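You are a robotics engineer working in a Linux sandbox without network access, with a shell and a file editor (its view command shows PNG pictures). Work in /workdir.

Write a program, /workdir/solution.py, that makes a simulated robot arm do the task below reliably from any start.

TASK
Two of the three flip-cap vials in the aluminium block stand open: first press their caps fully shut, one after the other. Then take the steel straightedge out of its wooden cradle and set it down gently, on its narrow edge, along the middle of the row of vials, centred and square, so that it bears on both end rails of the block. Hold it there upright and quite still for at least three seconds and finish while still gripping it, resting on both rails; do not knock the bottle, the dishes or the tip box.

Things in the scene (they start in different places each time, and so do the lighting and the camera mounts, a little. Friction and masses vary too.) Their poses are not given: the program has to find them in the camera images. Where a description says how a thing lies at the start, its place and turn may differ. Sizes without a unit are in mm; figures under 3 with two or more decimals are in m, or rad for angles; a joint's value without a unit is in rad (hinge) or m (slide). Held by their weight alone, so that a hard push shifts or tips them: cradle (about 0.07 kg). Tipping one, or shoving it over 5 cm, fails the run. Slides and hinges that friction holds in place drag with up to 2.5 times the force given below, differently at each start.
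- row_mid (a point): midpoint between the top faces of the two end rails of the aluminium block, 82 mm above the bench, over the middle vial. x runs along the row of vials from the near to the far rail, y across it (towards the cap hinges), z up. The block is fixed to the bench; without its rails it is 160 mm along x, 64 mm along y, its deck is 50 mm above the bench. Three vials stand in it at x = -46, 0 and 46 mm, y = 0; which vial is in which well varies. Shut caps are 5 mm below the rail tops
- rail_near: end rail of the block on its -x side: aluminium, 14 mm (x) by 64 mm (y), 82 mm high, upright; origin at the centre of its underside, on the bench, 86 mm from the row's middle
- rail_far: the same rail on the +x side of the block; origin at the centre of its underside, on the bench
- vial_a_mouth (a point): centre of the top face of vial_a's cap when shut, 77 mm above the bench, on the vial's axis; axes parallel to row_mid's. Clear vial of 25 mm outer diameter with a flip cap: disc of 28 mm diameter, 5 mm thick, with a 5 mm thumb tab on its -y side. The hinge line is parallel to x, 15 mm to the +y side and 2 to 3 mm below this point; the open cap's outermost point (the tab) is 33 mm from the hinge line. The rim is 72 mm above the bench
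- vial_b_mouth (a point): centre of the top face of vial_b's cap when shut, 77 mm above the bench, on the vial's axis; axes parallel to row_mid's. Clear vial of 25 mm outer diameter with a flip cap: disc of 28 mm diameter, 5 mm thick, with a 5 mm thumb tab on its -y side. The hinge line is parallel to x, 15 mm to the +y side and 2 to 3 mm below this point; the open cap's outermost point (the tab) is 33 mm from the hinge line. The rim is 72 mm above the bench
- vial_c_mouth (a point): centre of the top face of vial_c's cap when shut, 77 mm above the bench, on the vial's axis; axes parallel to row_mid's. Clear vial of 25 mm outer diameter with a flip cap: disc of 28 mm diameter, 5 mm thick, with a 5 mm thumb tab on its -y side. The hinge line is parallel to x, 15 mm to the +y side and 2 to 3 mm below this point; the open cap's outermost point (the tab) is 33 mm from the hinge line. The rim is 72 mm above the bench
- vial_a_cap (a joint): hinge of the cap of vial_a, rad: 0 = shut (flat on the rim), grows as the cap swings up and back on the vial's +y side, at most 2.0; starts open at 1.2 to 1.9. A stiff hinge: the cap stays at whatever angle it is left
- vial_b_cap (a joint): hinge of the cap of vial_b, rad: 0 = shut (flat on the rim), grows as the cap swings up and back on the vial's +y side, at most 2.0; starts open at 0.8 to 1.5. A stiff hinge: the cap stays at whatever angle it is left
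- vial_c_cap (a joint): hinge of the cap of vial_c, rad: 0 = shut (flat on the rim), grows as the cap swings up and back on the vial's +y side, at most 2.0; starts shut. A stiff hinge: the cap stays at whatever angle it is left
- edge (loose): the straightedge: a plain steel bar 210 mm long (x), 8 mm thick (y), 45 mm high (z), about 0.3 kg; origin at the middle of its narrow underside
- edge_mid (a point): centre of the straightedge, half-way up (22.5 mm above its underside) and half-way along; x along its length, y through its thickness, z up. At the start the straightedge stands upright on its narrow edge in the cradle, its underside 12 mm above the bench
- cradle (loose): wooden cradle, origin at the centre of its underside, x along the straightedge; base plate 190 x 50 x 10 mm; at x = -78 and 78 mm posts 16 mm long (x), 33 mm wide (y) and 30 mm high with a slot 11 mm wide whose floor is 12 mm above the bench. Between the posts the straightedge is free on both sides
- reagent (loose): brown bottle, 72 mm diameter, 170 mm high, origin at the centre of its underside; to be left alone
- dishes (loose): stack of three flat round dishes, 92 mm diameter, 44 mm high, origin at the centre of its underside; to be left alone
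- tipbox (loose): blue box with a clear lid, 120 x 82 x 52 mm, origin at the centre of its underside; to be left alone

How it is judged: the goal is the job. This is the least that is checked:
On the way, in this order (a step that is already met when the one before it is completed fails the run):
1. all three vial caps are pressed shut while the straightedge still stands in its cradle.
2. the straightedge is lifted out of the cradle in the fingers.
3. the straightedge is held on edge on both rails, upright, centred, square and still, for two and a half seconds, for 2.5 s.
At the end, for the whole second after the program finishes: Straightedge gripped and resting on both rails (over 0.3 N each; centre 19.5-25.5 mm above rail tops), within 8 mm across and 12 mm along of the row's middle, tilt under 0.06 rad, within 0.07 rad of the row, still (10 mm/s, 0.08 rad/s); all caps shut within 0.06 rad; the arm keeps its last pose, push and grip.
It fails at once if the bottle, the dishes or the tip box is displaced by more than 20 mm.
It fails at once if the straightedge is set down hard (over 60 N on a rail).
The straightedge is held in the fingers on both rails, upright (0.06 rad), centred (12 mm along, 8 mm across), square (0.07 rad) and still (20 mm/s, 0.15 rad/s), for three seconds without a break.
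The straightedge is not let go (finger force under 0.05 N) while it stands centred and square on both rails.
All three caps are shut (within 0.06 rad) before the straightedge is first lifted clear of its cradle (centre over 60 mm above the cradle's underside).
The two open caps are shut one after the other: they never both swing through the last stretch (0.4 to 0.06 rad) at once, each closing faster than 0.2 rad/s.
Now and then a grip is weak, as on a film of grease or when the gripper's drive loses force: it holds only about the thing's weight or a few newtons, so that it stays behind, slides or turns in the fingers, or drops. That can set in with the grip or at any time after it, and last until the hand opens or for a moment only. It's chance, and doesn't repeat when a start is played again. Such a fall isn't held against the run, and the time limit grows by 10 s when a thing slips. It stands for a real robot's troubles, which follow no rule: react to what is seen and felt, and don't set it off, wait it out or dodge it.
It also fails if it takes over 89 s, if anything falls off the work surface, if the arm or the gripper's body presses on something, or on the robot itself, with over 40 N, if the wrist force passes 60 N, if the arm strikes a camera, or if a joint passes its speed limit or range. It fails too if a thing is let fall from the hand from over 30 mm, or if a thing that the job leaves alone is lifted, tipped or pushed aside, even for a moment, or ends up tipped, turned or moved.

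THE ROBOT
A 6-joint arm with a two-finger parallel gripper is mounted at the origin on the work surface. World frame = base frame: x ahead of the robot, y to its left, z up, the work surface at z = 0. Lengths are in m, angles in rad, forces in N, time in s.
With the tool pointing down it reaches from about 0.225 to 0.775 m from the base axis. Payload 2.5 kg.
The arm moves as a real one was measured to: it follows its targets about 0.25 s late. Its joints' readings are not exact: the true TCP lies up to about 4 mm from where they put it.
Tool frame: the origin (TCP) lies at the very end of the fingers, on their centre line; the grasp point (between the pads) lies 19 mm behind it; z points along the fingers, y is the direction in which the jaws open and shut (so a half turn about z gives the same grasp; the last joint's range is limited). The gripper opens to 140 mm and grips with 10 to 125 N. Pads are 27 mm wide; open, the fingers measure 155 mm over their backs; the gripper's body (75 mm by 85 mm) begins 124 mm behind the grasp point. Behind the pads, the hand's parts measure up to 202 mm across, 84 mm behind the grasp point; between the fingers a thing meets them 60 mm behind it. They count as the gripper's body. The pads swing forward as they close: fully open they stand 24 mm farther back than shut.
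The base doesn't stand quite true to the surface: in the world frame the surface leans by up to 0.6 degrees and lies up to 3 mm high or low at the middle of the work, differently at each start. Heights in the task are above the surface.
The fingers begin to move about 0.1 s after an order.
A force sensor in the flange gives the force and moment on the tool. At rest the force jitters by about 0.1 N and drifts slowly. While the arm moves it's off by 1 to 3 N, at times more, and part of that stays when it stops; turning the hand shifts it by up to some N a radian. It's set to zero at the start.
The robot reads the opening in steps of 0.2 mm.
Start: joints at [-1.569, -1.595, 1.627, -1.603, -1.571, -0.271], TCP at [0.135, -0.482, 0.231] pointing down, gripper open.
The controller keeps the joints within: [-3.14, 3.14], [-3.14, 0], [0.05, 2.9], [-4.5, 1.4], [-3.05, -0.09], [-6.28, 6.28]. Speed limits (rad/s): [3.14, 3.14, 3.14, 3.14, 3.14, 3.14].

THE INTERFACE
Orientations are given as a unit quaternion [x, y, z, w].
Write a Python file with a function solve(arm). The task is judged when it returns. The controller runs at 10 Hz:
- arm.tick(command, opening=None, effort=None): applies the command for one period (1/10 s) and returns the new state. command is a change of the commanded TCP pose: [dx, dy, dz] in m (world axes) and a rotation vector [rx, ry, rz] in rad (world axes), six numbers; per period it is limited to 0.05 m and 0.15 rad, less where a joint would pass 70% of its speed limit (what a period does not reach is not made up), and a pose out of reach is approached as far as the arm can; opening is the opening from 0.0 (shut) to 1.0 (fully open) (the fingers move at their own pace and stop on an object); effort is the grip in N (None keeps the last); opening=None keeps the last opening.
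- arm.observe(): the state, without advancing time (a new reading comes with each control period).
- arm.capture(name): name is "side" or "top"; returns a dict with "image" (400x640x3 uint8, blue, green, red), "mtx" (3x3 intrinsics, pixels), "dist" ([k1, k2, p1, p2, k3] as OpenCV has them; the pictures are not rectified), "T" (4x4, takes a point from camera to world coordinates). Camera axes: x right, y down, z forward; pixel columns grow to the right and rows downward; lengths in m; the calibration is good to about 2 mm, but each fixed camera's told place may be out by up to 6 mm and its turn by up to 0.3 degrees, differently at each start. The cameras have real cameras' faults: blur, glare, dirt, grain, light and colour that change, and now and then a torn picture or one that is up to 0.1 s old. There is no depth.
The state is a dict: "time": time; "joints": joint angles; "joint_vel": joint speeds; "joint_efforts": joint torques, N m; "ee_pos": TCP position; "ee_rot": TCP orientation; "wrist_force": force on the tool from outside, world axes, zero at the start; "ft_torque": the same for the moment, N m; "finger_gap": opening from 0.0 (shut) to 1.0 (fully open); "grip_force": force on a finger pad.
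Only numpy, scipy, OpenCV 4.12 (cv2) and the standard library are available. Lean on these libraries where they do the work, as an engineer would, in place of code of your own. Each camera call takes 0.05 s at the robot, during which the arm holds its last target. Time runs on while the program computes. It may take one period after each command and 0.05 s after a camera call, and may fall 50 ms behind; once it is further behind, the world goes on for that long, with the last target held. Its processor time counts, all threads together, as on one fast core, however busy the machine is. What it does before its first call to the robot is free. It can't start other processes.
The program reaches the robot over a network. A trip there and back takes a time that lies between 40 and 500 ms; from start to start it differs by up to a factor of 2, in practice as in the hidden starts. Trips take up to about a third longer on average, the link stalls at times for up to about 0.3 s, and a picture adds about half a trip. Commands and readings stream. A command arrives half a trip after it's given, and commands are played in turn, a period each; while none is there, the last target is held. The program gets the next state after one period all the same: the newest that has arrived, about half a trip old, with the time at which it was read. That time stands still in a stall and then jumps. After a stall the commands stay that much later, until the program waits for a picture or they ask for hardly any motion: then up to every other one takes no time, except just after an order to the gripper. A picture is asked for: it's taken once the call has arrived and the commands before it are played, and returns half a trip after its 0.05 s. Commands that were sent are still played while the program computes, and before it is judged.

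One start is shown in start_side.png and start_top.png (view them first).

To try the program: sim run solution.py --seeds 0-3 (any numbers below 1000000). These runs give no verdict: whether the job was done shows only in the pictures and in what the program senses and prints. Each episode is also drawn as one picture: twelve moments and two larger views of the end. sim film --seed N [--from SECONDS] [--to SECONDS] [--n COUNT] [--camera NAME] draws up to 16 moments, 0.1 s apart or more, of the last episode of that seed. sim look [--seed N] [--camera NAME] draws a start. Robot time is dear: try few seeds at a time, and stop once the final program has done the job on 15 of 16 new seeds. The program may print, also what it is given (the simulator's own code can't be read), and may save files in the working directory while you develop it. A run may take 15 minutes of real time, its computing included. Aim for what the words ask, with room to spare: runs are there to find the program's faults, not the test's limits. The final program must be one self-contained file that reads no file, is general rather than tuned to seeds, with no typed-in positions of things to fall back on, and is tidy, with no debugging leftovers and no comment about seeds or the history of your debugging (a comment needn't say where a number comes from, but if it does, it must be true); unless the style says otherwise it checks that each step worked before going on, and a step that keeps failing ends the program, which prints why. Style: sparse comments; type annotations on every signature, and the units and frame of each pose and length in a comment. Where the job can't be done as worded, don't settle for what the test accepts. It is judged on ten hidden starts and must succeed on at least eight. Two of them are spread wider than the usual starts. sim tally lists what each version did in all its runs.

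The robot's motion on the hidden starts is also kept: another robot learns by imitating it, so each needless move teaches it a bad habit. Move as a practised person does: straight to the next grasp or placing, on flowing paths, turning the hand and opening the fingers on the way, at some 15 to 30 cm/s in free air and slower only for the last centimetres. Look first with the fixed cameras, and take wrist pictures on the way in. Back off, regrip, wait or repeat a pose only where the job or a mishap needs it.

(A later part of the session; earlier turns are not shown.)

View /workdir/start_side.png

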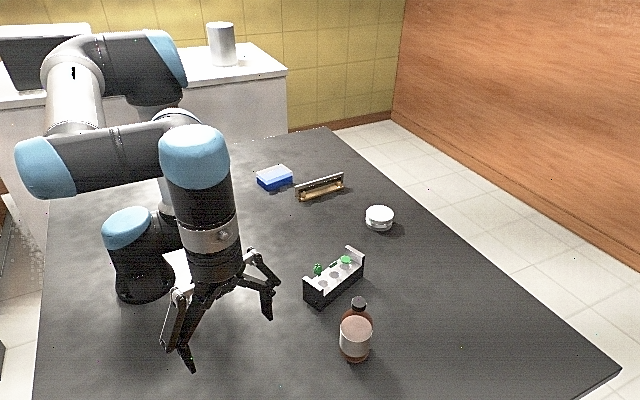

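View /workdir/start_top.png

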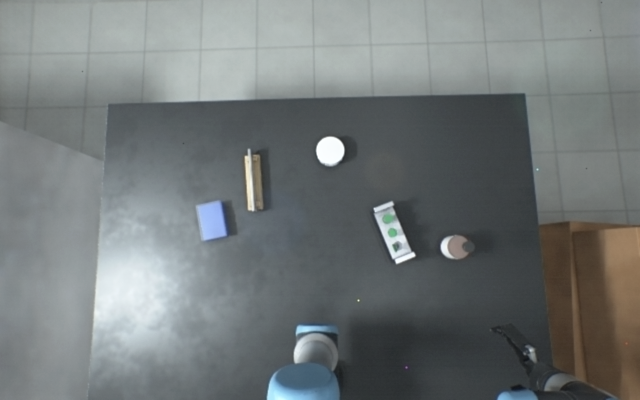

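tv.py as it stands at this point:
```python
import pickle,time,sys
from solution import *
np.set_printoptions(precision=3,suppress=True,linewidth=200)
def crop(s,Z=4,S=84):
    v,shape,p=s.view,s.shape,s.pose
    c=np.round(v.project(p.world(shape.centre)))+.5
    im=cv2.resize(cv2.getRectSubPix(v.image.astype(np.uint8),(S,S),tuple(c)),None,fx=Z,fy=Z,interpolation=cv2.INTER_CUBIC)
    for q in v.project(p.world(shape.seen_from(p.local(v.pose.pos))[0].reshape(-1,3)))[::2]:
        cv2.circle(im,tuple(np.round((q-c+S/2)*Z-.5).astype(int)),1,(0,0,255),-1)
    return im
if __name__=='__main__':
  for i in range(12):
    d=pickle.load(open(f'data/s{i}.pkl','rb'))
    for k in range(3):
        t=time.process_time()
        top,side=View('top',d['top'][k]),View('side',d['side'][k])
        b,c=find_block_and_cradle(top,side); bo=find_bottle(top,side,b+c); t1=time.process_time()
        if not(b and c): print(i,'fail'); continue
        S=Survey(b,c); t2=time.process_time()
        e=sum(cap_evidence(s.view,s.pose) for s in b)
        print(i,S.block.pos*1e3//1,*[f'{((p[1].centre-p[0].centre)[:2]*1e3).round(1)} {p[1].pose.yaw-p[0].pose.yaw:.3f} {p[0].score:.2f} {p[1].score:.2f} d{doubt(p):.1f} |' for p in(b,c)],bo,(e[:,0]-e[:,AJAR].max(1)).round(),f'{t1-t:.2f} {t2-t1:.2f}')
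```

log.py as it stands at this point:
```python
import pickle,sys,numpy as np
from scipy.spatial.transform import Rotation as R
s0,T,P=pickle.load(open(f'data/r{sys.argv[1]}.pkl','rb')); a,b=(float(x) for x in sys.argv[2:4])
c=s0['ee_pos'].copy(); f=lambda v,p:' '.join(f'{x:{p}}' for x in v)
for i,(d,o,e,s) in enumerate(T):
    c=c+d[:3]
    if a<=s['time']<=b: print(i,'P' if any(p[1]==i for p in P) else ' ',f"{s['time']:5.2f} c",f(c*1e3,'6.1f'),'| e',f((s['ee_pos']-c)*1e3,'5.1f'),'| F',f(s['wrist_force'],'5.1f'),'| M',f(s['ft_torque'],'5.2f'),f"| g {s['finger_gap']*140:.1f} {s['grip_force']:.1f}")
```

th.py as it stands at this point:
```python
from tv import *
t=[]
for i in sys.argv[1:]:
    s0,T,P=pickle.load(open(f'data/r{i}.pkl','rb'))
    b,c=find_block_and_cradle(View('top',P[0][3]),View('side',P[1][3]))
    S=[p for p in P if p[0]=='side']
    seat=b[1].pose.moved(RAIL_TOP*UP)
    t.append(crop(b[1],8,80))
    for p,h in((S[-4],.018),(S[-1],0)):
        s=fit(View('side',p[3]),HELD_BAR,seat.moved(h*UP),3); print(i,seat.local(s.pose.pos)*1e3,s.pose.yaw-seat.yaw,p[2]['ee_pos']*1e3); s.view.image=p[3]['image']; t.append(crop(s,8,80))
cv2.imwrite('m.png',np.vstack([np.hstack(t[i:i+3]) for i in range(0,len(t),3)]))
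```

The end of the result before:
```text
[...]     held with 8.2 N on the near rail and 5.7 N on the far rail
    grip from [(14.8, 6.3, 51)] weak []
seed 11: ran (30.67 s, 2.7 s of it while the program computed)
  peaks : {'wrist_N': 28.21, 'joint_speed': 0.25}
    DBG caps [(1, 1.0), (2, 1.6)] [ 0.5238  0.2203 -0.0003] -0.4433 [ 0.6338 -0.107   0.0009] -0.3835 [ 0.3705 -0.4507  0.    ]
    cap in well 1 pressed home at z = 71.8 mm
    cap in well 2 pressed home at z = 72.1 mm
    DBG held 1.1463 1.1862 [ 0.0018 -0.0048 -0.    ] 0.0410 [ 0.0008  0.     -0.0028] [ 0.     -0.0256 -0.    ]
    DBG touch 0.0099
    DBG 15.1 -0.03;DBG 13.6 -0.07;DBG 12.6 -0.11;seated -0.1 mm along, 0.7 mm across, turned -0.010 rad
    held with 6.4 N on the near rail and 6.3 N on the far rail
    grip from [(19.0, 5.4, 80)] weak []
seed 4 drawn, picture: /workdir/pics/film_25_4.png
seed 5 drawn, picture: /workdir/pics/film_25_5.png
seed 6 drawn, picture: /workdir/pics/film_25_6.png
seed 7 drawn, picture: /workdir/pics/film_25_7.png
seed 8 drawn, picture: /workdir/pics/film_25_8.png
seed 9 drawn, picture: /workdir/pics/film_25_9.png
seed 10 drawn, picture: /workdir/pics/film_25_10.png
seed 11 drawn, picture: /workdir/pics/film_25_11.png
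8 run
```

```bash
cd /workdir; cat > tc.py <<'E'
from tv import *
def arm_pts(q):
    T=np.eye(4); T[:2,:2]*=-1; P=[]
    for th,d,a,al in zip(q,(.1625,0,0,.1333,.0997,.0996),(0,-.425,-.3922,0,0,0),(np.pi/2,0,0,np.pi/2,-np.pi/2,0)):
        c,s,ca,sa=np.cos(th),np.sin(th),np.cos(al),np.sin(al)
        T=T@np.array([[c,-s*ca,s*sa,a*c],[s,c*ca,-c*sa,a*s],[0,sa,ca,d],[0,0,0,1]]); P.append(T[:3,3])
    P=P[1:]+[T[:3,3]+.13*T[:3,2]]
    return np.vstack([np.linspace(a,b,20) for a,b in zip(P,P[1:])])
t=[]
for i in sys.argv[1:]:
    s0,T,P=pickle.load(open(f'data/r{i}.pkl','rb'))
    n=[p for p in P if p[1]==0]
    b=min([find_block_and_cradle(View('top',n[k][3]),View('side',n[k+1][3]))[0] for k in range(0,len(n),2)],key=doubt)
    top,side=View('top',P[-2][3]),View('side',P[-1][3]); seat=b[0].pose.moved(RAIL_TOP*UP)
    yaw=Pose(0,Rotation.from_quat(P[-1][2]['ee_rot'])).yaw
    st=HELD_BAR.strokes[(HELD_BAR.strokes[:,:,2]>.0449).all(1)]; W=Pose.level(*seat.pos,yaw).world(st); A=arm_pts(P[-1][2]['joints'])-top.pose.pos
    d=W[:,2]-top.pose.pos; d/=np.linalg.norm(d,axis=1,keepdims=True)
    vis=(np.linalg.norm(np.cross(d[:,None],A[None]),axis=2).min(1)>.05)&(abs(st[:,2,0])>.03)
    ys=np.arange(-10,10.1,.25); r='hidden'
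    if vis.sum()>=2:
        sc=[top.match(top.project(W[vis]+seat.rot.apply(EY)*y/1e3),np.zeros(vis.sum(),bool)) for y in ys]; r=f'top across {ys[np.argmax(sc)]} score {max(sc):.2f} n {vis.sum()}'
    ss=b[1].pose.moved(RAIL_TOP*UP); s=fit(side,HELD_BAR,ss,3)
    print(i,r,'yaw',round(yaw-seat.yaw,3),'| side',ss.local(s.pose.pos)[:2]*1e3,round(s.score,2))
    t+=[crop(Sighting(top,HELD_BAR,seat,0)),crop(Sighting(side,HELD_BAR,ss,0))]
    cv2.putText(t[-2],i,(5,25),0,.8,(0,255,255),2)
while len(t)%6: t.append(t[0]*0)
cv2.imwrite('m.png',np.vstack([np.hstack(t[i:i+6]) for i in range(0,len(t),6)]))
E
python3 tc.py 4 5 6 7 8 9 10 11; python3 log.py 8 4 19 | cut -c1-125
```

View /workdir/m.png

```text
4 top across -6.25 score 1.61 n 3 yaw 0.001 | side [ 1.287 -2.603] 1.43
5 hidden yaw -0.001 | side [ 0.89  -1.075] 1.41
6 top across -2.0 score 1.55 n 5 yaw -0.008 | side [3.539 2.817] 1.28
7 hidden yaw 0.003 | side [ 0.456 -3.296] 1.66
8 top across -2.0 score 1.91 n 2 yaw -0.003 | side [ 1.274 -0.594] 1.41
9 top across 3.0 score 1.49 n 7 yaw 0.001 | side [ 0.951 -0.551] 1.54
10 top across -6.0 score 1.48 n 5 yaw 0.029 | side [-0.163 -0.257] 1.11
11 top across -1.0 score 1.02 n 7 yaw 0.029 | side [-0.005  0.669] 1.2
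32    4.00 c  497.7  231.2  141.3 | e -59.3 -121.0  15.9 | F   5.2   0.2  -0.4 | M  0.01 -0.01 -0.05 | g 0.0 0.0
33    4.10 c  503.1  241.6  136.3 | e -52.9 -108.3  18.0 | F   5.6   1.1  -1.2 | M  0.01 -0.01 -0.07 | g 0.0 0.0
34    4.20 c  505.6  246.5  125.8 | e -43.7 -90.1  25.7 | F   4.6   0.6  -0.1 | M  0.03 -0.01 -0.06 | g 0.0 0.0
35    4.29 c  505.8  247.1  110.8 | e -33.6 -70.0  38.1 | F   6.9   0.6  -0.7 | M  0.04 -0.01 -0.07 | g 0.0 0.0
36    4.41 c  506.0  246.4   98.6 | e -21.6 -44.8  47.0 | F   6.5   1.9   0.6 | M  0.08 -0.06 -0.07 | g 0.0 0.0
37    4.51 c  507.7  240.8   93.6 | e -14.6 -21.6  48.5 | F   6.9   1.2   0.9 | M  0.11 -0.06 -0.06 | g 0.0 0.0
38    4.60 c  509.7  233.8   93.3 | e -11.0  -2.8  43.5 | F   6.2   2.1   1.7 | M  0.11 -0.06 -0.06 | g 0.0 0.0
39    4.71 c  511.6  227.0   93.3 | e  -8.9  12.5  33.3 | F   6.6   3.0   0.3 | M  0.09 -0.04 -0.07 | g 0.0 0.0
40    4.80 c  513.5  220.3   93.3 | e  -9.1  22.7  22.9 | F   6.9   2.8  -0.5 | M  0.10 -0.02 -0.06 | g 0.0 0.0
41    4.91 c  515.4  213.6   93.3 | e  -9.6  29.6  12.3 | F   7.1   1.8   0.4 | M  0.08  0.01 -0.06 | g 0.0 0.0
42    5.00 c  517.3  207.0   93.1 | e -10.1  33.4   6.6 | F   6.0   2.5  -0.3 | M  0.03  0.01 -0.08 | g 0.0 0.0
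43    5.08 c  518.8  202.0   91.6 | e -10.2  34.4   5.1 | F   6.4   2.0   0.0 | M  0.03  0.02 -0.07 | g 0.0 0.0
44    5.18 c  519.7  198.9   89.1 | e  -9.2  32.0   5.8 | F   5.5   4.2   1.9 | M  0.70  0.22 -0.08 | g -0.0 1.1
45    5.30 c  520.2  197.0   86.7 | e  -7.5  26.6   7.4 | F   6.2   3.4   1.8 | M  0.62  0.16 -0.06 | g -0.0 1.1
46    5.40 c  520.7  195.3   84.2 | e  -6.1  21.7   9.3 | F   5.6   3.5  -0.9 | M  0.74  0.10 -0.05 | g -0.0 0.8
47    5.50 c  521.1  194.0   82.3 | e  -4.8  17.0  10.6 | F   6.4   4.3  -0.4 | M  0.64  0.17 -0.09 | g -0.0 0.7
48    5.61 c  521.1  194.0   82.3 | e  -3.2  11.4   9.2 | F   6.1   3.3  -0.2 | M  0.57  0.14 -0.07 | g -0.0 0.7
49    5.69 c  521.1  194.0   82.3 | e  -2.3   8.2   7.7 | F   6.4   3.5  -0.3 | M  0.55  0.13 -0.07 | g -0.0 0.6
50    5.79 c  521.1  194.0   82.3 | e  -1.4   5.3   5.6 | F   7.2   3.0   0.9 | M  0.31  0.08 -0.07 | g -0.0 0.5
51    5.89 c  521.1  194.0   82.3 | e  -0.8   3.1   3.4 | F   5.9   2.6   1.0 | M  0.32  0.07 -0.06 | g -0.0 0.5
52    6.01 c  521.1  194.0   82.3 | e  -0.4   1.4   1.6 | F   6.2   2.2   1.8 | M  0.34  0.09 -0.05 | g -0.0 0.5
53    6.08 c  521.1  194.0   81.6 | e  -0.2   0.9   1.6 | F   5.9   2.3   1.1 | M  0.34  0.08 -0.06 | g -0.0 0.5
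54    6.21 c  521.1  194.0   81.0 | e  -0.1   0.4   1.7 | F   6.3   1.7   1.4 | M  0.34  0.09 -0.06 | g -0.0 0.5
55    6.30 c  521.1  194.0   80.5 | e  -0.0   0.3   2.0 | F   6.6   2.1   1.3 | M  0.33  0.11 -0.06 | g -0.0 0.5
56    6.39 c  521.1  194.0   80.3 | e   0.0   0.2   2.0 | F   6.6   2.6   1.2 | M  0.31  0.11 -0.06 | g -0.0 0.5
57    6.48 c  521.1  194.0   80.1 | e   0.0   0.1   1.8 | F   6.7   1.6   1.4 | M  0.20  0.10 -0.07 | g -0.0 0.6
58    6.61 c  521.1  194.0   79.7 | e   0.1   0.1   1.6 | F   6.7   0.8   1.4 | M -0.01  0.06 -0.06 | g -0.0 0.7
59    6.70 c  521.1  194.0   79.1 | e   0.1  -0.0   1.8 | F   6.7   0.8   1.0 | M -0.13  0.04 -0.06 | g 0.0 0.7
60    6.80 c  521.1  194.0   78.7 | e   0.1  -0.1   1.9 | F   6.7   0.3   1.5 | M -0.25  0.03 -0.06 | g 0.0 0.8
61    6.90 c  521.1  194.0   78.4 | e   0.1  -0.1   1.9 | F   7.1   0.1   1.7 | M -0.37  0.04 -0.07 | g 0.0 0.8
62    6.99 c  521.1  194.0   78.1 | e   0.1  -0.2   1.9 | F   7.4  -0.0   1.5 | M -0.49  0.01 -0.07 | g 0.0 0.9
63    7.11 c  521.1  194.0   77.8 | e   0.2  -0.2   1.7 | F   7.3  -0.3   1.7 | M -0.67 -0.01 -0.07 | g 0.0 0.9
64    7.20 c  521.1  194.0   77.3 | e   0.2  -0.3   1.8 | F   6.8  -0.5   1.6 | M -0.74 -0.04 -0.06 | g 0.0 0.9
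65    7.30 c  521.1  194.0   76.9 | e   0.2  -0.3   1.9 | F   7.4  -0.5   1.0 | M -0.68 -0.07 -0.07 | g 0.0 0.9
66    7.40 c  521.1  194.0   76.5 | e   0.2  -0.3   1.9 | F   6.6  -0.8   1.7 | M -0.68 -0.08 -0.05 | g 0.0 0.9
67    7.48 c  521.1  194.0   76.2 | e   0.2  -0.3   1.9 | F   7.2  -0.5   1.9 | M -0.71 -0.10 -0.05 | g 0.0 0.9
68    7.60 c  521.1  194.0   75.9 | e   0.2  -0.3   1.7 | F   7.0  -0.4   2.2 | M -0.63 -0.12 -0.07 | g 0.0 0.9
69    7.70 c  521.1  194.0   75.4 | e   0.2  -0.3   1.8 | F   6.9  -0.1   2.3 | M -0.61 -0.11 -0.07 | g 0.0 0.8
70    7.80 c  521.1  194.0   75.0 | e   0.2  -0.3   1.8 | F   7.2  -0.4   2.5 | M -0.62 -0.13 -0.06 | g 0.0 0.8
71    7.88 c  521.1  194.0   74.7 | e   0.2  -0.2   1.9 | F   7.2  -0.2   2.1 | M -0.63 -0.13 -0.06 | g 0.0 0.8
72    8.00 c  521.1  194.0   74.4 | e   0.2  -0.2   1.8 | F   6.9  -0.5   2.2 | M -0.65 -0.13 -0.06 | g 0.0 0.8
73    8.10 c  521.1  194.0   74.0 | e   0.2  -0.2   1.8 | F   6.6  -0.5   2.7 | M -0.56 -0.13 -0.06 | g 0.0 0.8
74    8.21 c  521.1  194.0   73.6 | e   0.2  -0.2   1.9 | F   5.2  -1.0   6.1 | M -0.59  0.42 -0.05 | g 0.0 2.8
75    8.31 c  521.1  194.0   73.2 | e   0.3  -0.2   2.1 | F   3.6  -1.0  10.0 | M -0.69  1.07 -0.04 | g 0.0 4.8
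76    8.40 c  521.1  194.0   73.1 | e   0.3  -0.2   2.1 | F   2.1  -1.3  14.2 | M -0.82  1.71 -0.03 | g 0.0 6.9
77    8.49 c  521.1  194.0   73.1 | e   0.3  -0.2   2.1 | F   0.1  -1.4  18.6 | M -0.94  2.37 -0.02 | g 0.0 9.0
78    8.61 c  521.1  194.0   75.1 | e   0.4  -0.2  -0.0 | F  -2.4  -2.1  23.7 | M -1.08  3.15 -0.00 | g 0.0 11.6
79    8.70 c  521.1  194.0   78.9 | e   0.4  -0.2  -3.9 | F  -3.8  -2.3  26.6 | M -1.16  3.60 -0.00 | g 0.0 13.0
80    8.81 c  521.0  194.8   86.4 | e   0.5  -1.0 -11.5 | F  -3.9  -2.1  27.5 | M -1.21  3.79  0.01 | g 0.0 13.4
81    8.90 c  518.8  202.5   91.0 | e   2.6  -8.7 -15.8 | F  -0.7  -1.0  18.0 | M -1.02  2.59 -0.02 | g 0.0 8.9
82    9.01 c  514.8  216.3   92.2 | e   6.3 -22.4 -16.2 | F   7.3   1.3  -0.2 | M  0.02 -0.01 -0.06 | g -0.0 0.0
83    9.10 c  510.4  229.0   92.2 | e  10.6 -34.7 -13.1 | F   7.3   0.7  -0.4 | M -0.05 -0.02 -0.07 | g -0.0 0.0
84    9.20 c  503.2  233.9   92.2 | e  17.2 -37.2  -8.5 | F   6.3   0.8  -0.4 | M -0.09 -0.03 -0.07 | g -0.0 0.0
85    9.29 c  491.4  231.3   92.2 | e  27.6 -28.9  -4.8 | F   7.0   1.5   0.1 | M -0.06 -0.04 -0.07 | g -0.0 0.0
86    9.40 c  477.7  226.1   92.2 | e  38.1 -13.4  -2.2 | F   7.9   1.7  -0.3 | M  0.02 -0.04 -0.06 | g -0.0 0.0
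87    9.51 c  469.1  220.8   92.2 | e  41.7   1.7  -1.0 | F   6.3   3.4  -0.4 | M  0.08 -0.07 -0.08 | g -0.0 0.0
88    9.59 c  468.0  213.0   92.2 | e  36.9  14.0  -0.6 | F   7.7   3.2  -0.1 | M  0.09 -0.08 -0.08 | g -0.0 0.0
89    9.71 c  469.8  206.4   92.2 | e  23.7  21.7  -0.1 | F   6.7   1.5   0.7 | M  0.07  0.00 -0.07 | g -0.0 0.0
90    9.80 c  471.7  199.8   92.2 | e  12.4  26.1   0.1 | F   6.8   1.6   1.0 | M  0.06  0.07 -0.06 | g -0.0 0.0
91    9.91 c  473.5  193.5   91.8 | e   2.5  27.5   0.6 | F   6.2   1.9   0.1 | M  0.03  0.07 -0.07 | g -0.0 0.0
92    9.99 c  474.8  189.1   89.5 | e  -2.0  27.0   2.8 | F   6.1   1.8  -0.5 | M  0.01  0.06 -0.06 | g -0.0 0.0
93   10.09 c  475.5  186.6   86.6 | e  -3.9  23.3   5.6 | F   5.9   2.5   0.2 | M  0.01  0.03 -0.07 | g -0.0 0.0
94   10.21 c  475.9  185.2   84.0 | e  -3.8  17.3   8.1 | F   6.3   1.9  -0.3 | M -0.01  0.01 -0.07 | g -0.0 0.0
95   10.30 c  476.3  183.9   81.4 | e  -3.2  13.4  10.0 | F   6.6   4.7   0.3 | M  0.92  0.13 -0.06 | g -0.0 1.0
96   10.40 c  476.7  182.6   78.7 | e  -2.6  10.3  11.0 | F   6.0   4.6   0.3 | M  0.84  0.14 -0.06 | g -0.0 1.0
97   10.49 c  477.0  181.5   76.7 | e  -2.1   8.2  11.1 | F   5.9   4.3   0.2 | M  0.80  0.15 -0.07 | g -0.0 0.9
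98   10.60 c  477.0  181.5   76.7 | e  -1.4   5.5   8.5 | F   6.6   4.5   1.5 | M  0.77  0.17 -0.07 | g -0.0 0.9
99   10.69 c  477.0  181.5   76.7 | e  -1.0   3.8   6.2 | F   5.7   4.8   1.6 | M  0.71  0.17 -0.07 | g -0.0 0.9
100   10.80 c  477.0  181.5   76.7 | e  -0.5   2.2   3.6 | F   6.5   4.2   1.4 | M  0.65  0.15 -0.08 | g -0.0 0.8
101   10.89 c  477.0  181.5   76.7 | e  -0.3   1.3   1.9 | F   6.4   3.1   0.9 | M  0.59  0.16 -0.07 | g -0.0 0.8
102   11.00 c  477.0  181.5   76.4 | e  -0.1   0.7   1.2 | F   6.4   3.5   1.9 | M  0.52  0.16 -0.07 | g -0.0 0.8
103   11.02 c  477.0  181.5   75.6 | e  -0.1   0.6   1.9 | F   6.5   4.0   1.9 | M  0.51  0.17 -0.08 | g -0.0 0.8
104   11.02 c  477.0  181.5   75.3 | e  -0.1   0.6   2.2 | F   6.5   4.0   1.9 | M  0.51  0.17 -0.08 | g -0.0 0.8
105   11.28 c  477.0  181.5   75.3 | e   0.0   0.3   1.5 | F   6.3   3.9   1.8 | M  0.53  0.17 -0.08 | g -0.0 0.8
106   11.40 c  477.0  181.5   74.6 | e   0.0   0.3   2.0 | F   6.3   4.1   1.3 | M  0.53  0.20 -0.08 | g -0.0 0.8
107   11.51 c  477.0  181.5   74.4 | e   0.0   0.2   1.9 | F   5.9   4.0   1.6 | M  0.48  0.19 -0.08 | g -0.0 0.8
108   11.60 c  477.0  181.5   74.1 | e   0.0   0.2   1.8 | F   6.2   3.2   1.3 | M  0.41  0.20 -0.07 | g -0.0 0.9
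109   11.70 c  477.0  181.5   73.7 | e   0.1   0.2   1.9 | F   3.8   2.1   8.1 | M  0.23  1.06 -0.06 | g 0.0 4.1
110   11.79 c  477.0  181.5   73.4 | e   0.1   0.2   2.1 | F   1.5   1.8  13.3 | M  0.10  1.89 -0.04 | g 0.0 6.6
111   11.90 c  477.0  181.5   73.3 | e   0.2   0.2   2.1 | F  -1.2   1.4  18.3 | M -0.04  2.69 -0.03 | g 0.0 9.2
112   12.01 c  477.0  181.5   77.0 | e   0.2   0.2  -1.7 | F  -3.5   0.6  23.4 | M -0.18  3.49 -0.01 | g 0.0 11.8
113   12.09 c  477.0  181.5   88.2 | e   0.3   0.2 -13.0 | F  -4.9   0.5  26.9 | M -0.27  4.07  0.01 | g 0.0 13.7
114   12.20 c  477.1  180.5  101.8 | e   0.1   1.3 -26.7 | F  -6.3   0.5  29.1 | M -0.34  4.42  0.01 | g 0.0 14.6
115   12.30 c  478.1  173.9  110.4 | e  -1.0   7.8 -34.8 | F   2.1   1.8   7.6 | M  0.07  1.44 -0.04 | g 0.0 3.9
116   12.40 c  480.1  159.9  114.8 | e  -3.3  21.7 -36.1 | F   7.3   1.0  -1.2 | M  0.01 -0.01 -0.06 | g 0.0 0.0
117   12.50 c  483.3  138.1  115.2 | e  -6.3  43.1 -28.5 | F   7.2   1.7  -0.5 | M  0.04  0.00 -0.06 | g 0.0 0.0
118   12.60 c  487.0  112.9  115.2 | e  -9.4  66.1 -19.0 | F   6.3   2.0  -0.6 | M  0.09  0.00 -0.08 | g 0.0 0.0
119   12.70 c  490.7   87.5  115.2 | e -12.1  85.2 -10.8 | F   7.2   2.5  -0.5 | M  0.12  0.01 -0.07 | g 20.3 0.0
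120   12.81 c  494.4   62.2  115.2 | e -13.7  97.3  -5.1 | F   6.4   2.6   0.8 | M  0.12  0.02 -0.06 | g 35.9 0.0
121   12.90 c  498.1   36.9  115.2 | e -14.8 106.3  -2.5 | F   7.9   2.7  -0.5 | M  0.08  0.02 -0.09 | g 36.1 0.0
122   13.00 c  501.8   11.5  115.2 | e -15.2 110.2  -1.1 | F   7.2   1.4  -1.0 | M  0.05 -0.01 -0.08 | g 36.1 0.0
123   13.09 c  505.5  -13.8  115.2 | e -15.5 114.1  -0.5 | F   6.9   1.8  -0.7 | M  0.02 -0.01 -0.07 | g 36.1 0.0
124   13.19 c  509.2  -39.2  115.2 | e -15.5 115.1  -0.2 | F   5.9   1.3  -0.8 | M  0.02 -0.01 -0.08 | g 36.1 0.0
125   13.30 c  512.9  -64.5  115.2 | e -15.2 113.4  -0.1 | F   6.8   2.5   1.0 | M  0.01  0.01 -0.07 | g 36.1 0.0
126   13.40 c  516.6  -89.9  115.2 | e -15.2 113.7  -0.0 | F   5.0   1.5  -0.7 | M  0.01 -0.01 -0.09 | g 36.1 0.0
127   13.50 c  520.3 -115.2  115.2 | e -15.2 113.8  -0.0 | F   6.2   0.2  -0.4 | M  0.01 -0.00 -0.07 | g 36.1 0.0
128   13.58 c  524.0 -140.6  115.2 | e -15.8 118.1   0.0 | F   5.5   1.3  -0.1 | M -0.00 -0.01 -0.08 | g 36.1 0.0
129   13.69 c  527.4 -163.5  115.2 | e -15.2 113.6   0.1 | F   5.5   1.5  -1.1 | M -0.01 -0.00 -0.08 | g 36.1 0.0
130   13.80 c  529.9 -180.3  113.0 | e -13.6 103.0   2.2 | F   6.2   2.1  -0.2 | M  0.01 -0.01 -0.08 | g 36.1 0.0
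131   13.91 c  531.3 -190.1  105.6 | e -11.1  85.5   9.7 | F   5.7   2.3   0.3 | M -0.02  0.00 -0.10 | g 36.1 0.0
132   14.00 c  532.0 -194.9   92.7 | e  -8.5  67.8  22.6 | F   5.4   0.4  -0.1 | M -0.05 -0.02 -0.07 | g 36.1 0.0
133   14.10 c  532.1 -195.5   80.6 | e  -5.5  46.0  34.1 | F   4.0   0.4  -0.1 | M -0.10 -0.02 -0.07 | g 36.1 0.0
134   14.20 c  532.1 -195.5   69.0 | e  -3.2  28.1  42.9 | F   4.3  -0.8   0.7 | M -0.10 -0.03 -0.06 | g 36.1 0.0
135   14.31 c  532.1 -195.5   57.4 | e  -1.5  14.4  47.4 | F   5.2   0.2   0.3 | M -0.10 -0.01 -0.07 | g 36.1 0.0
136   14.40 c  532.1 -195.5   45.9 | e  -0.7   7.5  50.2 | F   5.0  -0.5  -0.2 | M -0.08 -0.02 -0.07 | g 36.1 0.0
137   14.49 c  532.1 -195.5   34.3 | e  -0.2   3.6  52.1 | F   4.6   0.0   0.4 | M -0.04 -0.00 -0.07 | g 36.1 0.0
138   14.60 c  532.1 -195.5   24.0 | e   0.1   1.5  50.2 | F   4.8   0.7   0.1 | M -0.02 -0.01 -0.07 | g 36.1 0.0
139   14.69 c  532.1 -195.5   20.2 | e   0.2   0.6  43.5 | F   4.6  -0.6   0.5 | M -0.01 -0.00 -0.06 | g 36.1 0.0
140   14.75 c  532.1 -195.5   20.2 | e   0.2   0.3  36.8 | F   4.6   0.2  -0.8 | M -0.01 -0.00 -0.06 | g 36.1 0.0
141   14.90 c  532.1 -195.5   20.2 | e   0.2  -0.0  20.0 | F   3.7  -0.0  -0.8 | M -0.01 -0.01 -0.06 | g 36.1 0.0
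142   14.99 c  532.1 -195.5   20.2 | e   0.1  -0.0  11.6 | F   3.3   0.8   0.1 | M  0.01 -0.00 -0.06 | g 36.1 0.0
143 P 15.70 c  532.1 -195.5   20.2 | e  -0.0  -0.0   0.0 | F   4.5   0.1   0.0 | M  0.00 -0.00 -0.07 | g 36.1 0.0
144   15.78 c  532.1 -195.5   20.2 | e  -0.0   0.0   0.0 | F   4.2  -0.2   0.4 | M  0.00 -0.01 -0.07 | g 36.1 0.0
145   15.90 c  532.1 -195.5   20.2 | e  -0.0   0.0   0.0 | F   4.3   0.1   0.3 | M -0.01 -0.00 -0.07 | g 22.0 0.0
146   16.01 c  532.1 -195.5   20.2 | e   0.2  -0.1   0.3 | F   4.0   0.2   2.7 | M  0.02  0.14 -0.02 | g 5.4 79.4
147   16.10 c  532.1 -195.5   24.0 | e   0.2  -0.2  -3.5 | F   4.1   0.6   3.5 | M  0.02  0.15 -0.01 | g 5.4 79.4
148   16.21 c  532.1 -195.5   35.1 | e   0.2  -0.2 -14.5 | F   4.1   0.2   3.5 | M  0.01  0.08 -0.01 | g 5.4 79.6
149   16.31 c  532.1 -195.5   52.9 | e  -0.1   0.1 -32.2 | F   4.3  -0.1  -2.7 | M -0.08 -0.05 -0.06 | g 7.4 19.3
150   16.40 c  532.0 -195.4   20.8 | e  -0.1   0.1   2.7 | F   4.2  -0.4  -2.6 | M -0.08  0.01 -0.06 | g 7.4 17.6
151   16.50 c  532.1 -195.5   20.2 | e  -0.2   0.1  10.7 | F   4.1   0.6  -2.8 | M -0.02  0.04 -0.06 | g 7.4 14.6
152   16.60 c  532.1 -195.5   20.2 | e   0.6  -0.3  16.1 | F   4.7   1.1   2.8 | M  0.22  0.00 -0.08 | g 7.4 12.9
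153   16.71 c  532.1 -195.5   20.2 | e   0.4  -0.2  10.2 | F   4.9   0.7   2.5 | M  0.10 -0.05 -0.08 | g 7.2 18.7
154   16.79 c  532.1 -195.5   20.2 | e   0.3  -0.1   6.0 | F   3.7   0.3   2.4 | M  0.03 -0.05 -0.05 | g 7.2 20.9
155   16.89 c  532.1 -195.5   20.2 | e   0.2  -0.1   3.0 | F   4.2   0.3   2.5 | M  0.04 -0.02 -0.06 | g 7.2 22.7
156   17.00 c  532.1 -195.5   20.2 | e   0.2  -0.1   1.4 | F   3.9  -0.2   2.8 | M  0.05 -0.01 -0.05 | g 7.2 23.8
157   17.10 c  532.1 -195.5   20.2 | e   0.0  -0.0   0.6 | F   4.4   0.3   0.2 | M  0.01  0.01 -0.06 | g 17.4 0.0
158   17.20 c  532.1 -195.5   20.2 | e   0.0  -0.0   0.2 | F   4.5   0.4  -0.1 | M  0.01 -0.00 -0.07 | g 35.7 0.0
159   17.29 c  532.1 -195.5   20.2 | e  -0.0   0.0   0.1 | F   4.6   0.0   0.2 | M -0.01 -0.01 -0.07 | g 36.1 0.0
160   17.38 c  532.1 -195.5   20.2 | e   0.0  -0.0   0.0 | F   4.4   0.3  -0.1 | M  0.00 -0.00 -0.07 | g 36.1 0.0
161   17.51 c  532.1 -195.5   20.2 | e  -0.0   0.0  -0.0 | F   4.3   0.3   0.1 | M -0.01  0.00 -0.08 | g 36.1 0.0
162   17.60 c  532.1 -195.5   20.2 | e  -0.0   0.0  -0.0 | F   4.3   0.2  -0.2 | M  0.00 -0.00 -0.08 | g 28.1 0.0
163   17.60 c  532.1 -195.5   20.2 | e  -0.0   0.0  -0.0 | F   4.3   0.2  -0.2 | M  0.00 -0.00 -0.08 | g 28.1 0.0
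164   17.79 c  532.1 -195.5   20.2 | e   0.2  -0.1   0.2 | F   3.8   0.9   3.1 | M  0.10  0.14 -0.06 | g 5.4 79.4
165   17.89 c  532.1 -195.5   24.0 | e   0.2  -0.1  -3.6 | F   4.0   0.7   2.7 | M  0.10  0.15 -0.05 | g 5.4 79.4
166   17.99 c  532.1 -195.5   35.1 | e   0.2  -0.1 -14.6 | F   4.0   0.6   3.1 | M  0.10  0.14 -0.07 | g 5.4 79.4
167   18.10 c  532.1 -195.5   52.9 | e   0.1  -0.1 -32.5 | F   5.0   0.1   0.2 | M -0.09 -0.18 -0.06 | g 5.4 79.2
168   18.20 c  532.1 -195.5   72.2 | e  -0.3   0.2 -51.1 | F   4.2   0.4  -4.6 | M  0.01  0.02 -0.07 | g 5.4 78.6
169   18.31 c  532.1 -195.5   91.4 | e  -0.4   0.3 -65.7 | F   5.0  -0.2  -5.3 | M -0.02 -0.02 -0.08 | g 5.4 78.6
170   18.40 c  532.0 -193.3  108.4 | e  -0.2  -2.0 -74.1 | F   5.2   0.1  -5.1 | M -0.01 -0.01 -0.07 | g 5.4 78.6
171   18.51 c  531.8 -186.0  118.7 | e   0.3  -9.4 -69.4 | F   3.8   0.1  -4.1 | M -0.00 -0.01 -0.07 | g 5.4 78.6
172   18.60 c  531.4 -172.9  123.8 | e   0.9 -22.7 -59.1 | F   5.0   0.3  -4.0 | M -0.03 -0.02 -0.07 | g 5.4 78.6
173   18.70 c  530.7 -152.3  124.2 | e   1.7 -42.8 -42.2 | F   4.8  -0.5  -3.8 | M -0.09 -0.02 -0.07 | g 5.4 78.6
174   18.80 c  529.9 -127.1  124.2 | e   2.5 -65.2 -26.6 | F   4.7  -0.4  -3.1 | M -0.14 -0.01 -0.06 | g 5.4 78.6
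175   18.91 c  529.2 -101.5  124.2 | e   3.0 -83.6 -14.0 | F   4.5  -1.7  -4.4 | M -0.19 -0.01 -0.06 | g 5.4 78.6
176   18.99 c  528.4  -75.8  124.2 | e   3.4 -99.4  -7.9 | F   4.1  -1.4  -2.7 | M -0.18 -0.00 -0.06 | g 5.4 78.6
```

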